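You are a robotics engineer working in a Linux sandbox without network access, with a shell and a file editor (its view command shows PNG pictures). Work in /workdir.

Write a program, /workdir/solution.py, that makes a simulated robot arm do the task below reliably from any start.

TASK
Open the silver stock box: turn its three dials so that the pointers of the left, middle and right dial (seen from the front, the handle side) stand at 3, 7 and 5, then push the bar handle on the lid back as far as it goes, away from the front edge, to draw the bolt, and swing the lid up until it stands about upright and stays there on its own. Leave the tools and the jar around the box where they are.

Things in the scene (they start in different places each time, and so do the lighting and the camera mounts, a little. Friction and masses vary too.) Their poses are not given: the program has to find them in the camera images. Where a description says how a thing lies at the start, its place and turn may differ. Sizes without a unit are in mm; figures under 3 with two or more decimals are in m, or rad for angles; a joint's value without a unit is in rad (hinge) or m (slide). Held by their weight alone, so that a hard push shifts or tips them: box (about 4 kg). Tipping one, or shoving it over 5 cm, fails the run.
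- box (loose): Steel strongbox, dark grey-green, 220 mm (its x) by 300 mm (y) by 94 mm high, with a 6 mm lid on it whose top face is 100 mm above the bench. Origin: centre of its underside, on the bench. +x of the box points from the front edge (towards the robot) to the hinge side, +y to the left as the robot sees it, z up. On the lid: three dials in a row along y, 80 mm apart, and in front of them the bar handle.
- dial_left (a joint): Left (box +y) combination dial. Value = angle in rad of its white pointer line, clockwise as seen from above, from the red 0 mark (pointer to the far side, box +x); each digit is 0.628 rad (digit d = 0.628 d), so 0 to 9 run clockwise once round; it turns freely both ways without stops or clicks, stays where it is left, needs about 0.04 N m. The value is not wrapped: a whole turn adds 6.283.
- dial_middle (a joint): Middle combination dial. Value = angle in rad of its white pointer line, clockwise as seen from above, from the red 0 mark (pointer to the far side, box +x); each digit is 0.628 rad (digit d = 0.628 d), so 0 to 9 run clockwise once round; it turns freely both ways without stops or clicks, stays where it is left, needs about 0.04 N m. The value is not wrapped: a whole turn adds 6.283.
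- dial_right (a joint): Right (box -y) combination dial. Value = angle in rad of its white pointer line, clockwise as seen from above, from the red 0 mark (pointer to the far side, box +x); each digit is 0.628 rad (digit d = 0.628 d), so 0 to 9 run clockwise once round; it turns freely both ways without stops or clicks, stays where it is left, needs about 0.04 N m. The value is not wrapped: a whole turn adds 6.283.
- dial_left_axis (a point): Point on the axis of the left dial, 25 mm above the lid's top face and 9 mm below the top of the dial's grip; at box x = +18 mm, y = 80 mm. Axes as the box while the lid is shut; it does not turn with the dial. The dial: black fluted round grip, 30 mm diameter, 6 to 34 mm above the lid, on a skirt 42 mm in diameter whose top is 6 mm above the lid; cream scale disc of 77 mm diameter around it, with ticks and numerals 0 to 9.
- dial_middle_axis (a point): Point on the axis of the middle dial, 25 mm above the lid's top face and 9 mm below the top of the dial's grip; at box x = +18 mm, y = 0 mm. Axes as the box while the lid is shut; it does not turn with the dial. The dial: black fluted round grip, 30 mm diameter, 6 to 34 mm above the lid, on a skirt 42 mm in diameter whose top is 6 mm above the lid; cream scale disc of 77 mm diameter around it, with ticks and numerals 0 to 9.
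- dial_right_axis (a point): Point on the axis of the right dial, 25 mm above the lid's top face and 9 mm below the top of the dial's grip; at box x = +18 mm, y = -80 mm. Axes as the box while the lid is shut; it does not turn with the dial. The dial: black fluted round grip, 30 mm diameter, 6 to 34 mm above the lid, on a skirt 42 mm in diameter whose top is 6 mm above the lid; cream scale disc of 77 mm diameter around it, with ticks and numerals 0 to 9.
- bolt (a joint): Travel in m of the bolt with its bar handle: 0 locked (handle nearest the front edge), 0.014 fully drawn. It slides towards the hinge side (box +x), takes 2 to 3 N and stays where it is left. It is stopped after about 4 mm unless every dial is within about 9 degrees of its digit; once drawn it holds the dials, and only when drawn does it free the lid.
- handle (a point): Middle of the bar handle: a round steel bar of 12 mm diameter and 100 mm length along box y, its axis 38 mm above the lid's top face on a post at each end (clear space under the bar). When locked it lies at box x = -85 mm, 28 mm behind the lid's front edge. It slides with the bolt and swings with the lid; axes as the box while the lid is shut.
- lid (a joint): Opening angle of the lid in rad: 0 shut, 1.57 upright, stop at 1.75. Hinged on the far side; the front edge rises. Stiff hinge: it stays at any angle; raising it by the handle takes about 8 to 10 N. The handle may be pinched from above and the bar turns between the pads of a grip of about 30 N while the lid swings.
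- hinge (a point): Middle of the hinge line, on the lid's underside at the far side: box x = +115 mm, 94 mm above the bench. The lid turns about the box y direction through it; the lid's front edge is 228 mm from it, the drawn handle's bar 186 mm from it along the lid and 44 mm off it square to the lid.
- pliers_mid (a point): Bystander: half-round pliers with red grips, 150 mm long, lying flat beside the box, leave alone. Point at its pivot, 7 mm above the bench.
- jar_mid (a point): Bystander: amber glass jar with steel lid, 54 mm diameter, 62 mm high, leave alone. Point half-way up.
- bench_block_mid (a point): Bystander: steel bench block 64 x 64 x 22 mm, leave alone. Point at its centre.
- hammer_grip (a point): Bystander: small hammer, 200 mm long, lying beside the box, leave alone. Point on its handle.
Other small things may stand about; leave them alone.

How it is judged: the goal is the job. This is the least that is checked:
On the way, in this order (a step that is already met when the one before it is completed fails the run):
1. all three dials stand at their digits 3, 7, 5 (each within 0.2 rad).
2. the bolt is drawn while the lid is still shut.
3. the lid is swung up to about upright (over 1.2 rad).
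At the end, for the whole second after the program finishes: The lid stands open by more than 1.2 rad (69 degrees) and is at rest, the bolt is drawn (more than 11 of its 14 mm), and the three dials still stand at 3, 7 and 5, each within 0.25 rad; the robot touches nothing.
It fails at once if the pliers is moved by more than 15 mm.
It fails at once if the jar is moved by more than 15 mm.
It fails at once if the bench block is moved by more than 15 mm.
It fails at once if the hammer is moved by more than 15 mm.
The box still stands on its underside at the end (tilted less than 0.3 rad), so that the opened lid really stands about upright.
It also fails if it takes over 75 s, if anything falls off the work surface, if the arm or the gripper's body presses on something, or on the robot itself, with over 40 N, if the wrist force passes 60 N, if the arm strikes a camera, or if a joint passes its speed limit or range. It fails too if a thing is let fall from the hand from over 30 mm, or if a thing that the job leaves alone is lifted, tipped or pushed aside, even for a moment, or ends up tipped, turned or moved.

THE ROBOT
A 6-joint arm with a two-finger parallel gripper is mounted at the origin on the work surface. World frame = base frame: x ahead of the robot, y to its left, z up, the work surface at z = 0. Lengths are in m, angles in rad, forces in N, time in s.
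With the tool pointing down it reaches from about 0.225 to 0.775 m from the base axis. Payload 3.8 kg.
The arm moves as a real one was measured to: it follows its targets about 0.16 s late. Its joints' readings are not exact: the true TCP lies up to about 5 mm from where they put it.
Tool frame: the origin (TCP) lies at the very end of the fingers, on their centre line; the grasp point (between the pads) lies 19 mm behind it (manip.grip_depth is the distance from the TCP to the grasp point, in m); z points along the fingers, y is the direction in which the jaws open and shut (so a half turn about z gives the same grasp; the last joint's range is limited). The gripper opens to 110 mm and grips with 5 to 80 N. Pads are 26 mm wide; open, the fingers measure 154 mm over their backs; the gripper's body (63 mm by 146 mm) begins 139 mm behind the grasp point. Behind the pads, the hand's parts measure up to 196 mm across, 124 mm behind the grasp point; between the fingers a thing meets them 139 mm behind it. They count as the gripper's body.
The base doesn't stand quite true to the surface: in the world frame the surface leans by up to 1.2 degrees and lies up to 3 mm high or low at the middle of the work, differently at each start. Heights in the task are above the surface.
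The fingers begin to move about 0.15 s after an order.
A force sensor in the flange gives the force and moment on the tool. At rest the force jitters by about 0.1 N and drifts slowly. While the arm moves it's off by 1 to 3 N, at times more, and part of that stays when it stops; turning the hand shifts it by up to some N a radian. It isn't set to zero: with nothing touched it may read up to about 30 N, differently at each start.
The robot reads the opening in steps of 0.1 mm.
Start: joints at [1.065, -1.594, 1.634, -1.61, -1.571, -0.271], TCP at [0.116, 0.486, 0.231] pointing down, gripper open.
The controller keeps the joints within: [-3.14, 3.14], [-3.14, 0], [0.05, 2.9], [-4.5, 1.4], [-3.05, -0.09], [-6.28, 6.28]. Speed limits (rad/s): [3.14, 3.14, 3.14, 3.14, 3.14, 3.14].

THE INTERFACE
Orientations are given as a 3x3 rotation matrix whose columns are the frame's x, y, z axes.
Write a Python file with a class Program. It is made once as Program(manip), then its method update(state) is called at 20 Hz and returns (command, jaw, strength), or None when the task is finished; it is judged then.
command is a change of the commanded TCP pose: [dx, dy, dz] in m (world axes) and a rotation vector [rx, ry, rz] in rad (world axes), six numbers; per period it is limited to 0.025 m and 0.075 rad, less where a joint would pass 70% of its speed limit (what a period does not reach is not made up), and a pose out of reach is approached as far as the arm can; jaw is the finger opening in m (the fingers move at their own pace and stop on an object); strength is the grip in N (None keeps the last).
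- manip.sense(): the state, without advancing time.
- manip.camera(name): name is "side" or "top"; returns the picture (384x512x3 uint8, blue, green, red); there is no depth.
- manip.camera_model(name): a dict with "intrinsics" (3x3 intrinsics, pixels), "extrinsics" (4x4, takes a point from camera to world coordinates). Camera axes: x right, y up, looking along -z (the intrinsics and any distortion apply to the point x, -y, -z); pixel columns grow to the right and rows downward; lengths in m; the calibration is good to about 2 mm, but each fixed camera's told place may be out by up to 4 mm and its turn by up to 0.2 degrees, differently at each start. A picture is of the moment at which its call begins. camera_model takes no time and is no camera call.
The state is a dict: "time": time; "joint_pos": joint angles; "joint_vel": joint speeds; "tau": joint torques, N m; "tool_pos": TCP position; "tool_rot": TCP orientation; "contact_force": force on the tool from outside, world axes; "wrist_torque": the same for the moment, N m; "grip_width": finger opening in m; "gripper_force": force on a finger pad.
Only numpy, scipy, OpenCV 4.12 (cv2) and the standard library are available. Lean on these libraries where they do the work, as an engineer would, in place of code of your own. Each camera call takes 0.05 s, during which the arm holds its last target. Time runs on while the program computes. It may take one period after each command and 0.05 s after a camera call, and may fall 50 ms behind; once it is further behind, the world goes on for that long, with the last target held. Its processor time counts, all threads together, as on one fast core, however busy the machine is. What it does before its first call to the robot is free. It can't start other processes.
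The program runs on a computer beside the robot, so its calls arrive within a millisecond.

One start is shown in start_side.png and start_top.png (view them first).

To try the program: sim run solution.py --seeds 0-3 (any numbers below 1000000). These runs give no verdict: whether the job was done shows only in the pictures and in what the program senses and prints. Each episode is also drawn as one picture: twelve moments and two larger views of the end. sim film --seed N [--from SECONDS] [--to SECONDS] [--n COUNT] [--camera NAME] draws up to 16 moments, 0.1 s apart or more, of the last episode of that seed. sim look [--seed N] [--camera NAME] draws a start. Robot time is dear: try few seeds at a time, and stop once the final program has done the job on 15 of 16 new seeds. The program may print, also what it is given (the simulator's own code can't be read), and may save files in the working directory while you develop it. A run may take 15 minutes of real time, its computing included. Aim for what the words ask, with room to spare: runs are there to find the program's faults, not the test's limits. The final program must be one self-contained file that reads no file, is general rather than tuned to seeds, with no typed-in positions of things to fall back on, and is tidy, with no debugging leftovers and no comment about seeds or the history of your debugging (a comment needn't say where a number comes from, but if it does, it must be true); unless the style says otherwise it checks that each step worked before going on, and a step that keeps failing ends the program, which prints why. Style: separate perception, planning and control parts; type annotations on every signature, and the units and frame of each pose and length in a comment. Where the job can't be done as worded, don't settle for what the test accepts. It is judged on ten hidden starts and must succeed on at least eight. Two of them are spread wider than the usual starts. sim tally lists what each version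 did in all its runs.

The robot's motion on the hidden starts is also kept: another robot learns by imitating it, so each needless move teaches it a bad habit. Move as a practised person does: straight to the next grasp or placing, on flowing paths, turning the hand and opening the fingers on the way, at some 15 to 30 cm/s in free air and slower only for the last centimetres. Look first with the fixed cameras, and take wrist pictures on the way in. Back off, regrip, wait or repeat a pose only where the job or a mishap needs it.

View /workdir/start_side.png

View /workdir/start_top.png

```bash
cd /workdir; ls -la; sim --help; sim run --help; sim look --help; sim film --help; nproc; python3 -V
```

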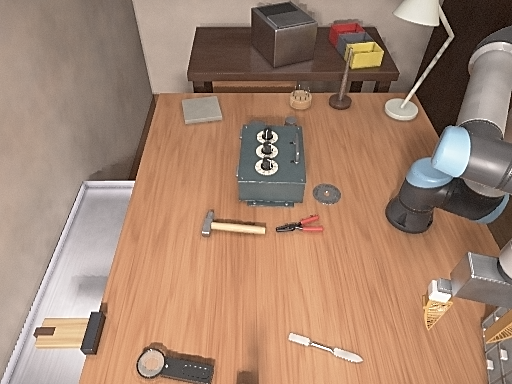

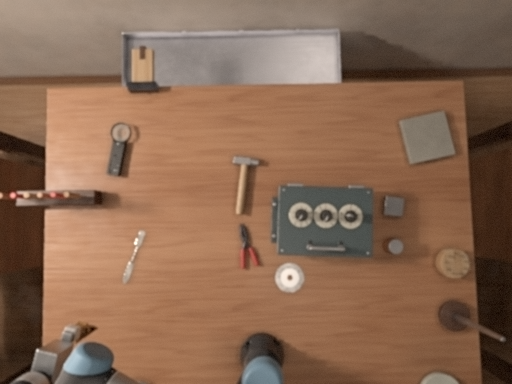

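```text
total 544
drwxr-xr-x  3 agent agent   4096 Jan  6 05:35 .
drwxr-xr-x 23 root  root    4096 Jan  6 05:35 ..
drwxr-xr-x  2 agent agent   4096 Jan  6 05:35 pics
-rw-r--r--  1 agent agent 297739 Jan  1  1970 start_side.png
-rw-r--r--  1 agent agent 242266 Jan  1  1970 start_top.png
usage: sim [-h] {run,look,film,tally} ...

positional arguments:
  {run,look,film,tally}

options:
  -h, --help            show this help message and exit
usage: sim run [-h] [--seeds SEEDS] [--film] program

positional arguments:
  program

options:
  -h, --help     show this help message and exit
  --seeds SEEDS
  --film
usage: sim look [-h] [--seed SEED] [--camera CAMERA]

options:
  -h, --help       show this help message and exit
  --seed SEED
  --camera CAMERA
usage: sim film [-h] [--seed SEED] [--from START] [--to STOP] [--n N]
                [--camera CAMERA]

options:
  -h, --help       show this help message and exit
  --seed SEED
  --from START
  --to STOP
  --n N
  --camera CAMERA
4
Python 3.13.15
```

```bash
cd /workdir; ls pics; cat > probe.py <<'E'
import numpy as np, cv2, pickle, time, os
class Program:
    def __init__(s, m):
        s.m=m
    def update(s, st):
        m=s.m
        d={'st':st,'gd':m.grip_depth}
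        for c in ('side','top'):
            d[c]=[m.camera(c) for i in range(4)]; d[c+'_m']=m.camera_model(c)
        n=len([f for f in os.listdir('/workdir/data')])
        pickle.dump(d,open(f'/workdir/data/p{n}.pkl','wb'))
        print(n, st, d['side_m'], d['top_m'], dir(m))
        return None
E
mkdir -p data; sim run probe.py --seeds 0; sim look --seed 1; ls pics data
```

```bash
cd /workdir; python3 -c "
import cv2,numpy as np
a=cv2.imread('start_side.png')[110:220,215:325];b=cv2.imread('start_top.png')[165:275,270:380]
cv2.imwrite('z.png',np.hstack([cv2.resize(x,None,fx=8,fy=8,interpolation=cv2.INTER_CUBIC) for x in (a,b)]))"
```

View /workdir/z.png

```text
seed 0: ran (1.7 s)
  peaks (forces smoothed over 0.04 s; joint_speed as a share of its limit): {'wrist_N': 0.02, 'joint_speed': 0.0}
  printed:
    0 {'time': 0.0, 'joint_pos': array([ 1.0647  , -1.594296,  1.6338  , -1.610304, -1.5708  , -0.271308]), 'joint_vel': array([ 7.54308936e-05, -4.19974770e-04,  1.90949891e-04, -1.25762632e-03,
            1.60365129e-04, -4.32662427e-04]), 'tau': array([ 2.15579434e-02, -2.41278922e+01, -2.45138283e+01, -2.78875086e+00,
           -2.22696492e-02,  4.68820454e-03]), 'tool_pos': array([0.1163153 , 0.48628177, 0.23110148]), 'tool_rot': array([[-2.32637125e-01, -9.72563606e-01,  4.99339235e-06],
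           [-9.72563606e-01,  2.32637125e-01,  1.43209786e-06],
           [-2.55445470e-06, -4.52323254e-06, -1.00000000e+00]]), 'contact_force': array([  6.66280216,  12.56880778, -21.03762766]), 'wrist_torque': array([ 0.53479057, -0.0534646 ,  0.13833679]), 'gripper_force': 0.0, 'grip_width': 0.11045400000000001} {'intrinsics': array([[375.24691334,   0.        , 251.51391607],
           [  0.        , 375.24691334, 197.67140668],
           [  0.        ,   0.        ,   1.        ]]), 'extrinsics': array([[-0.99898276,  0.04118306, -0.0183687 ,  0.53053739],
           [-0.04298042, -0.74634429,  0.66417083,  0.7657801 ],
           [ 0.01364321,  0.6642847 ,  0.74735514,  0.95984331],
           [ 0.        ,  0.        ,  0.        ,  1.        ]])} {'intrinsics': array([[359.65408089,   0.        , 258.62329245],
           [  0.        , 359.65408089, 197.30078094],
           [  0.        ,   0.        ,   1.        ]]), 'extrinsics': array([[-0.00592625,  0.99534498, -0.09619378,  0.43984083],
           [-0.99994302, -0.00675267, -0.00826795, -0.0027544 ],
           [-0.00887903,  0.0961393 ,  0.99532829,  1.24220463],
           [ 0.        ,  0.        ,  0.        ,  1.        ]])} ['IKError', '__class__', '__delattr__', '__dict__', '__dir__', '__doc__', '__eq__', '__format__', '__ge__', '__getattribute__', '__getstate__', '__gt__', '__hash__', '__init__', '__init_subclass__', '__le__', '__lt__', '__module__', '__ne__', '__new__', '__reduce__', '__reduce_ex__', '__repr__', '__setattr__', '__sizeof__', '__str__', '__subclasshook__', '__weakref__', 'camera', 'camera_model', 'grip_depth', 'sense']
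1 run
picture: /workdir/pics/look_1.png
data:
p0.pkl

pics:
look_1.png
```

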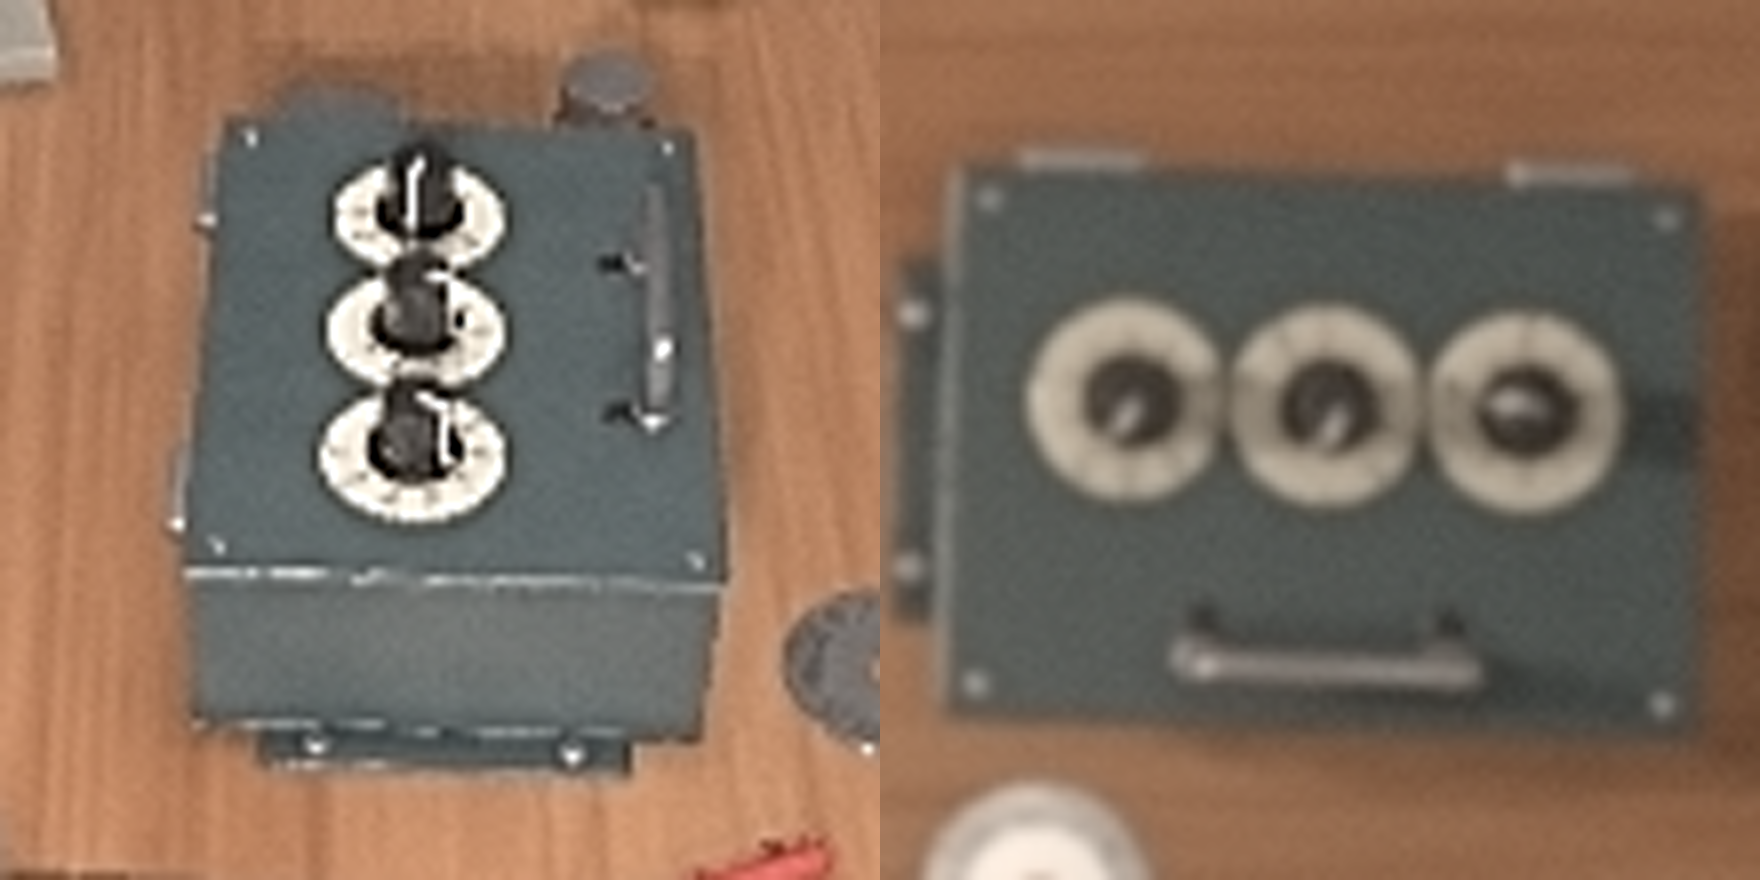

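```bash
cd /workdir; sed -i "s/print(n, st.*/print(n, m.grip_depth)/; s/n=len(.*/n=str(time.time_ns())+str(int(d['top'][0].sum()))/" probe.py; sim run probe.py --seeds 1-11 | grep -v peaks | head -60; ls data; python3 -c "
import cv2,numpy as np,pickle,glob
fs=sorted(glob.glob('data/*.pkl'))
D=[pickle.load(open(f,'rb')) for f in fs]
for c in ('top','side'):
  cv2.imwrite(c+'_all.png',np.vstack([np.hstack([d[c][0] for d in D[i:i+4]]) for i in (0,4,8)]))
for d in D: print(d['top_m'].keys(),d['top_m']['extrinsics'][:3,3],d['side_m']['extrinsics'][:3,3],d['top_m']['intrinsics'][0,0],np.std(d['top'][0].astype(float)-d['top'][1])/1.41,np.std(d['side'][0].astype(float)-d['side'][1])/1.41)
"
```

View /workdir/top_all.png

View /workdir/side_all.png

```text
seed 1: ran (1.7 s)
  printed:
    179921380988974248464250589 0.0189
seed 2: ran (1.7 s)
  printed:
    179921381108256885656848147 0.0189
seed 3: ran (1.7 s)
  printed:
    179921381140348739566554766 0.0189
seed 4: ran (1.7 s)
  printed:
    179921381140107835264057514 0.0189
seed 5: ran (1.7 s)
  printed:
    179921381772868853759068307 0.0189
seed 6: ran (1.7 s)
  printed:
    179921381865052838560726046 0.0189
seed 7: ran (1.7 s)
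  printed:
    179921381885487757664772256 0.0189
seed 8: ran (1.7 s)
  printed:
    179921381937451970055045841 0.0189
seed 9: ran (1.7 s)
  printed:
    179921382439916724063846453 0.0189
seed 10: ran (1.7 s)
  printed:
    179921382561640368656793390 0.0189
seed 11: ran (1.7 s)
  printed:
    179921382590561667465745040 0.0189
11 run
p0.pkl
p179921380988974248464250589.pkl
p179921381108256885656848147.pkl
p179921381140107835264057514.pkl
p179921381140348739566554766.pkl
p179921381772868853759068307.pkl
p179921381865052838560726046.pkl
p179921381885487757664772256.pkl
p179921381937451970055045841.pkl
p179921382439916724063846453.pkl
p179921382561640368656793390.pkl
p179921382590561667465745040.pkl
dict_keys(['intrinsics', 'extrinsics']) [ 0.43984083 -0.0027544   1.24220463] [0.53053739 0.7657801  0.95984331] 359.65408088839285 1.598684561833496 2.27311190356403
dict_keys(['intrinsics', 'extrinsics']) [0.4453072  0.02227728 1.26396548] [0.54566209 0.79201063 0.96207515] 359.65408088839285 1.5940223850702522 2.2952570062520476
dict_keys(['intrinsics', 'extrinsics']) [0.42960439 0.02125115 1.26454572] [0.52196375 0.77992762 0.99436548] 359.65408088839285 1.8372297151455768 2.209942253933385
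dict_keys(['intrinsics', 'extrinsics']) [0.43994138 0.01255769 1.27088694] [0.55694227 0.76795307 0.97770524] 359.65408088839285 1.6068300629798353 2.3190337347431704
dict_keys(['intrinsics', 'extrinsics']) [0.42221722 0.01460133 1.26220192] [0.49095162 0.7928913  0.94982746] 359.65408088839285 1.6096732937970253 2.259636777289839
dict_keys(['intrinsics', 'extrinsics']) [0.4337583  0.01184978 1.25288659] [0.51420794 0.77111363 0.97952417] 359.65408088839285 1.734930162439231 2.2800014920377634
dict_keys(['intrinsics', 'extrinsics']) [0.47925528 0.00251979 1.25801416] [0.54491218 0.77175209 0.96557555] 359.65408088839285 1.7312991817600665 2.359226450929186
dict_keys(['intrinsics', 'extrinsics']) [ 0.41000578 -0.00771189  1.24575703] [0.50312938 0.75521409 0.98116885] 359.65408088839285 1.655828585411175 2.202792899496154
dict_keys(['intrinsics', 'extrinsics']) [0.4640851  0.03305406 1.25680674] [0.55222435 0.78081841 0.98443119] 359.65408088839285 1.9796577339157535 2.272332502552174
dict_keys(['intrinsics', 'extrinsics']) [0.44946974 0.02877831 1.26659452] [0.55671957 0.7992284  0.96571869] 359.65408088839285 1.678404672245379 2.2263693947989855
dict_keys(['intrinsics', 'extrinsics']) [0.4773147  0.00336108 1.27463002] [0.56090831 0.78603468 0.99367866] 359.65408088839285 1.8214746812515907 2.31340821383226
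dict_keys(['intrinsics', 'extrinsics']) [0.42152394 0.02177508 1.2684534 ] [0.52859301 0.78098847 0.98140519] 359.65408088839285 1.6584442169488616 2.3575172903485515
```

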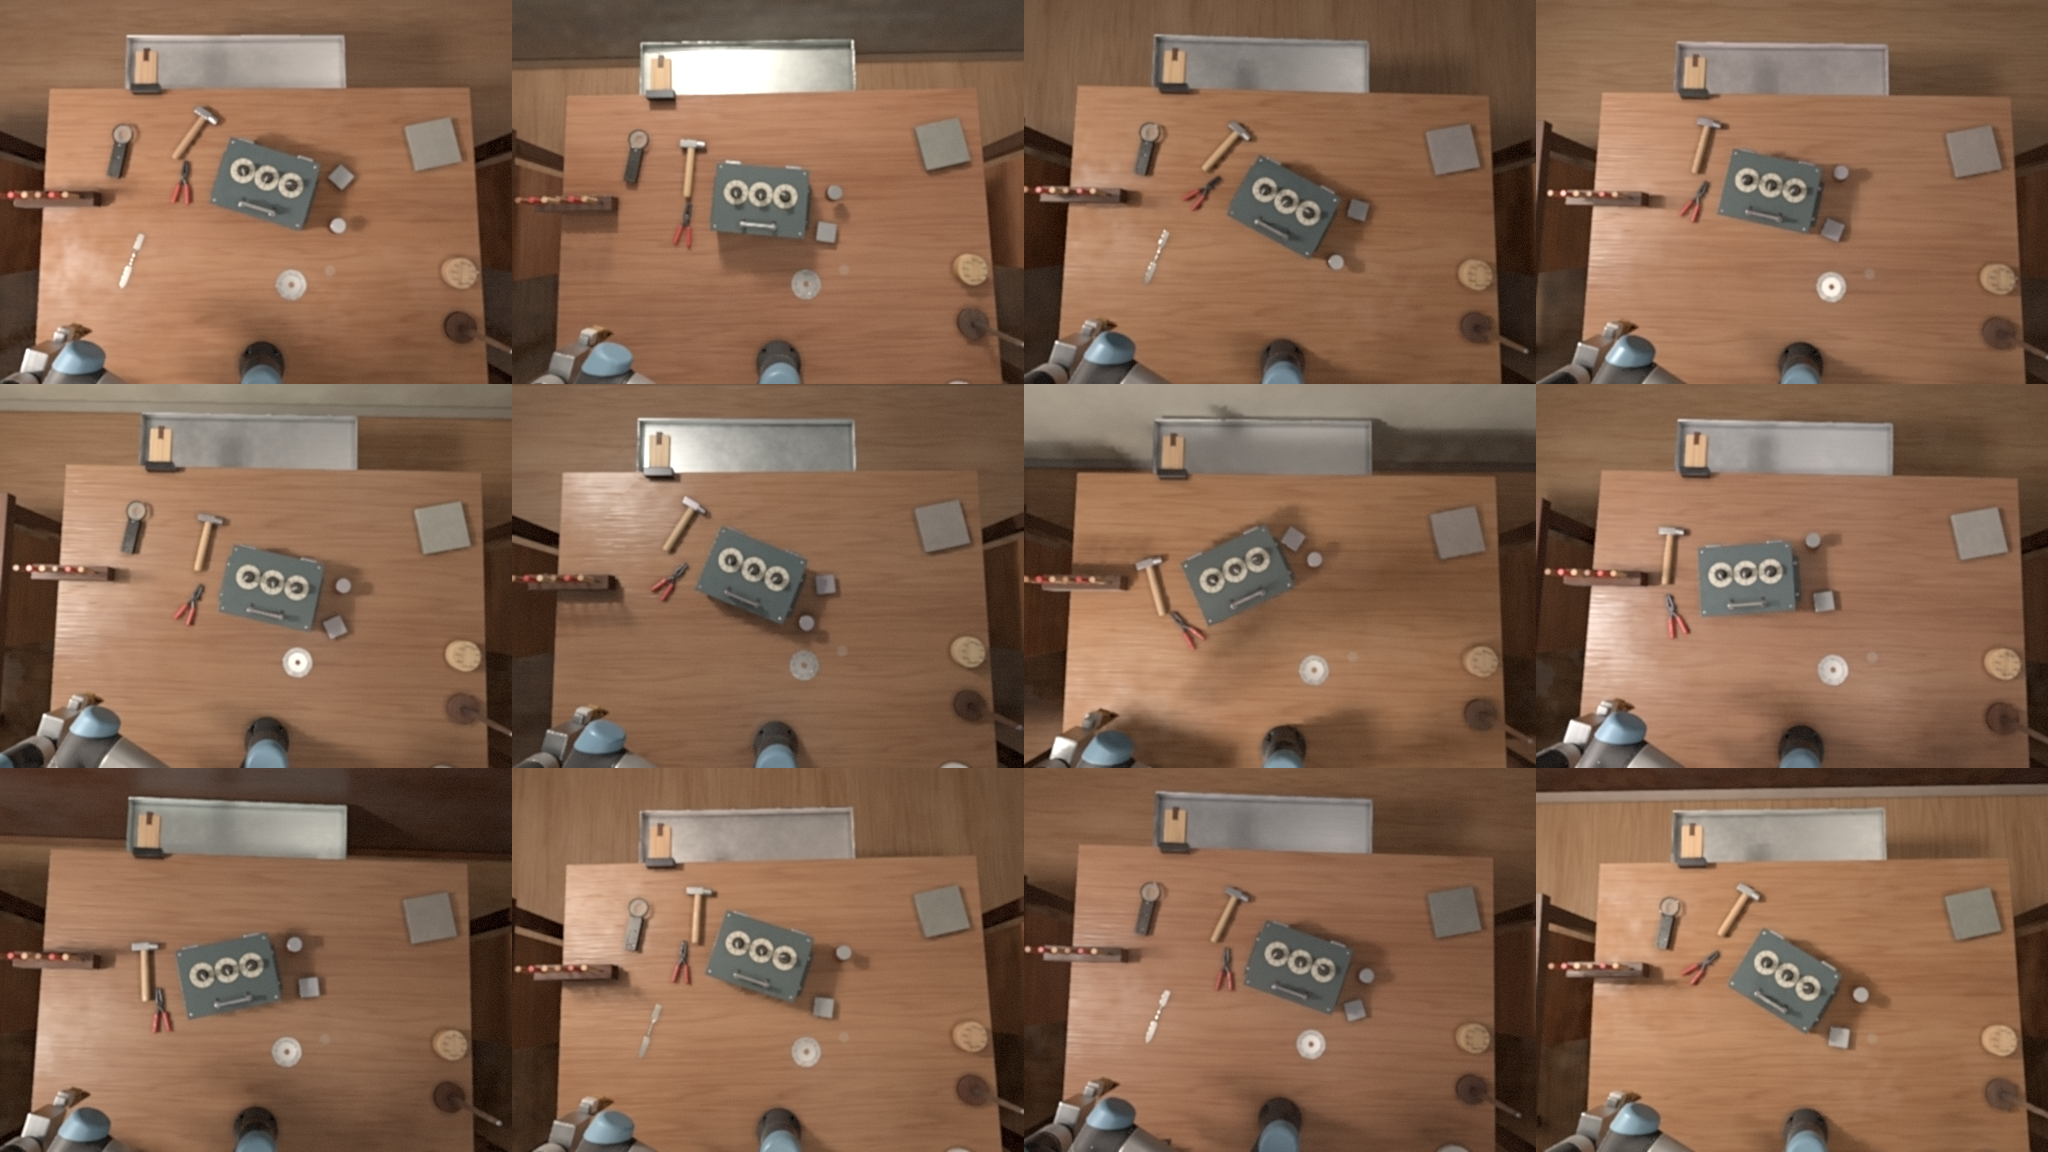

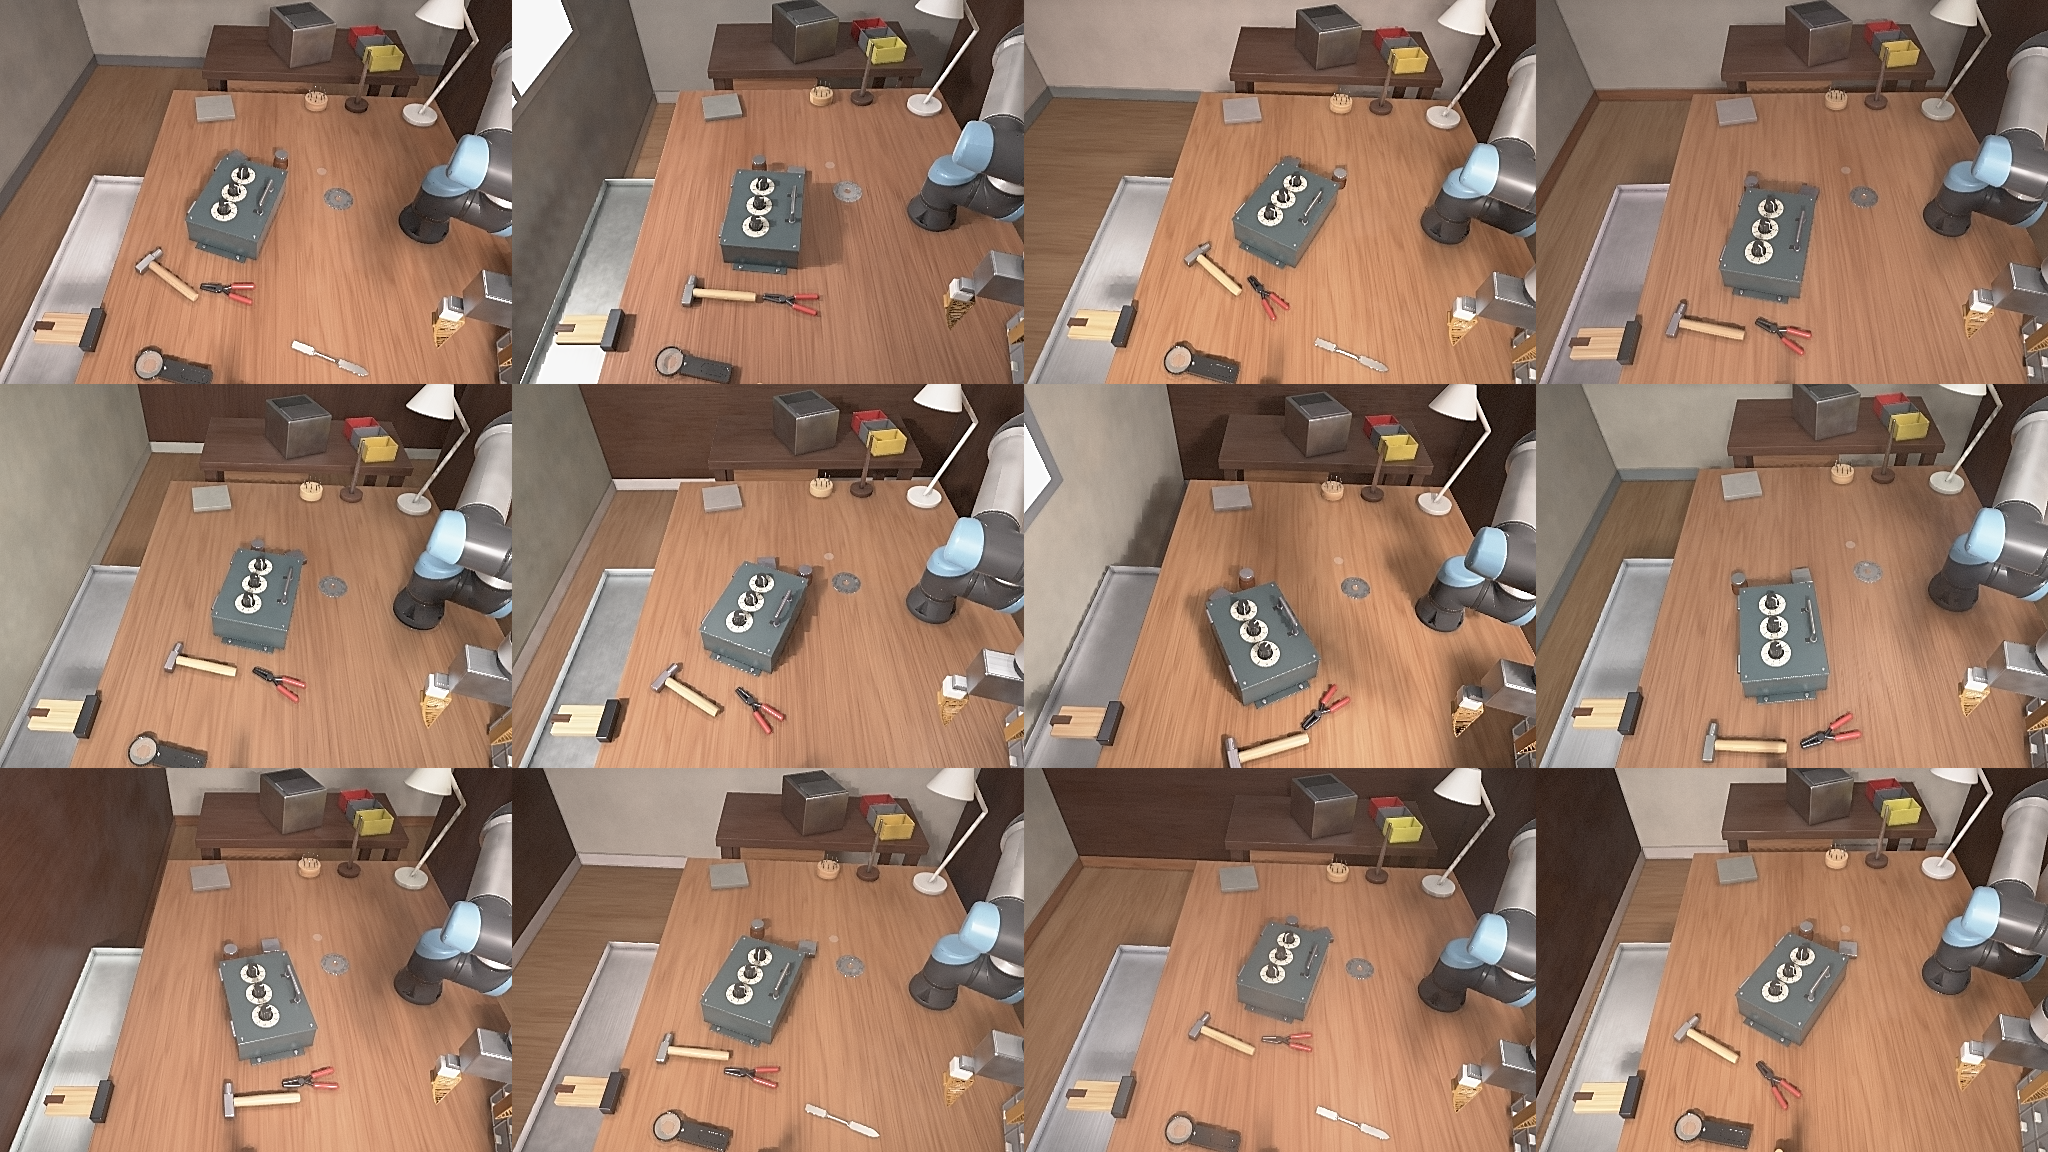

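```bash
cd /workdir; cat > dev.py <<'E'
import cv2,numpy as np,pickle,glob
fs=sorted(glob.glob('data/*.pkl'))
D=[pickle.load(open(f,'rb')) for f in fs]
def proj(m,P):
    E=np.linalg.inv(m['extrinsics']);p=(P@E[:3,:3].T+E[:3,3])*[1,-1,-1];u=p@m['intrinsics'].T;return u[...,:2]/u[...,2:]
def coarse(d):
    img=np.mean(d['top'],0).astype(np.float32);r=0.004
    X,Y=np.meshgrid(np.arange(.15,.9,r),np.arange(-.5,.5,r),indexing='ij')
    u=proj(d['top_m'],np.stack([X,Y,X*0+.1],-1)).astype(np.float32)
    R=cv2.remap(img,u[...,0],u[...,1],cv2.INTER_LINEAR)[...,1]
    best=(-1,)
    a,b=np.meshgrid(np.arange(-33,34)*r,np.arange(-33,34)*r,indexing='ij')
    for yaw in np.radians(np.arange(-90,90,4)):
        x=a*np.cos(yaw)+b*np.sin(yaw);y=-a*np.sin(yaw)+b*np.cos(yaw)
        rr=np.min([np.hypot(x,y-k) for k in(-.08,0,.08)],0)
        T=np.where(rr<.021,0.15,np.where(rr<.0385,1,.3)).astype(np.float32)
        M=((abs(x)<.06)&(abs(y)<.135)).astype(np.float32)
        s=np.nan_to_num(cv2.matchTemplate(R,T,cv2.TM_CCOEFF_NORMED,mask=M),posinf=0)
        i,j=np.unravel_index(s.argmax(),s.shape)
        if s[i,j]>best[0]:best=(s[i,j],X[i+33,j+33],Y[i+33,j+33],yaw)
    return best
if __name__=='__main__':
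  for c in('top','side'):
    T=[]
    for d in D[:6]:
        b=coarse(d);print(b)
        u=proj(d[c+'_m'],np.array([b[1],b[2],.11])).round().astype(int)
        T.append(cv2.resize(np.mean(d[c],0).astype(np.uint8)[u[1]-40:u[1]+40,u[0]-40:u[0]+40],None,fx=8,fy=8,interpolation=cv2.INTER_NEAREST))
    cv2.imwrite(c+'_z.png',np.vstack([np.hstack(T[:3]),np.hstack(T[3:])]))
E
python3 dev.py
```

View /workdir/top_z.png

View /workdir/side_z.png

```text
(np.float32(0.8416642), np.float64(0.6140000000000004), np.float64(-0.019999999999999574), np.float64(-0.3141592653589793))
(np.float32(0.83694196), np.float64(0.5620000000000004), np.float64(0.05200000000000049), np.float64(-0.10471975511965978))
(np.float32(0.8133344), np.float64(0.5380000000000004), np.float64(-0.0039999999999995595), np.float64(-0.4537856055185257))
(np.float32(0.7875213), np.float64(0.5940000000000004), np.float64(0.10800000000000054), np.float64(-0.17453292519943295))
(np.float32(0.8002199), np.float64(0.5260000000000004), np.float64(-0.007999999999999563), np.float64(-0.17453292519943295))
(np.float32(0.81134945), np.float64(0.5820000000000004), np.float64(0.0640000000000005), np.float64(-0.3839724354387525))
(np.float32(0.8416642), np.float64(0.6140000000000004), np.float64(-0.019999999999999574), np.float64(-0.3141592653589793))
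(np.float32(0.83694196), np.float64(0.5620000000000004), np.float64(0.05200000000000049), np.float64(-0.10471975511965978))
(np.float32(0.8133344), np.float64(0.5380000000000004), np.float64(-0.0039999999999995595), np.float64(-0.4537856055185257))
(np.float32(0.7875213), np.float64(0.5940000000000004), np.float64(0.10800000000000054), np.float64(-0.17453292519943295))
(np.float32(0.8002199), np.float64(0.5260000000000004), np.float64(-0.007999999999999563), np.float64(-0.17453292519943295))
(np.float32(0.81134945), np.float64(0.5820000000000004), np.float64(0.0640000000000005), np.float64(-0.3839724354387525))
```

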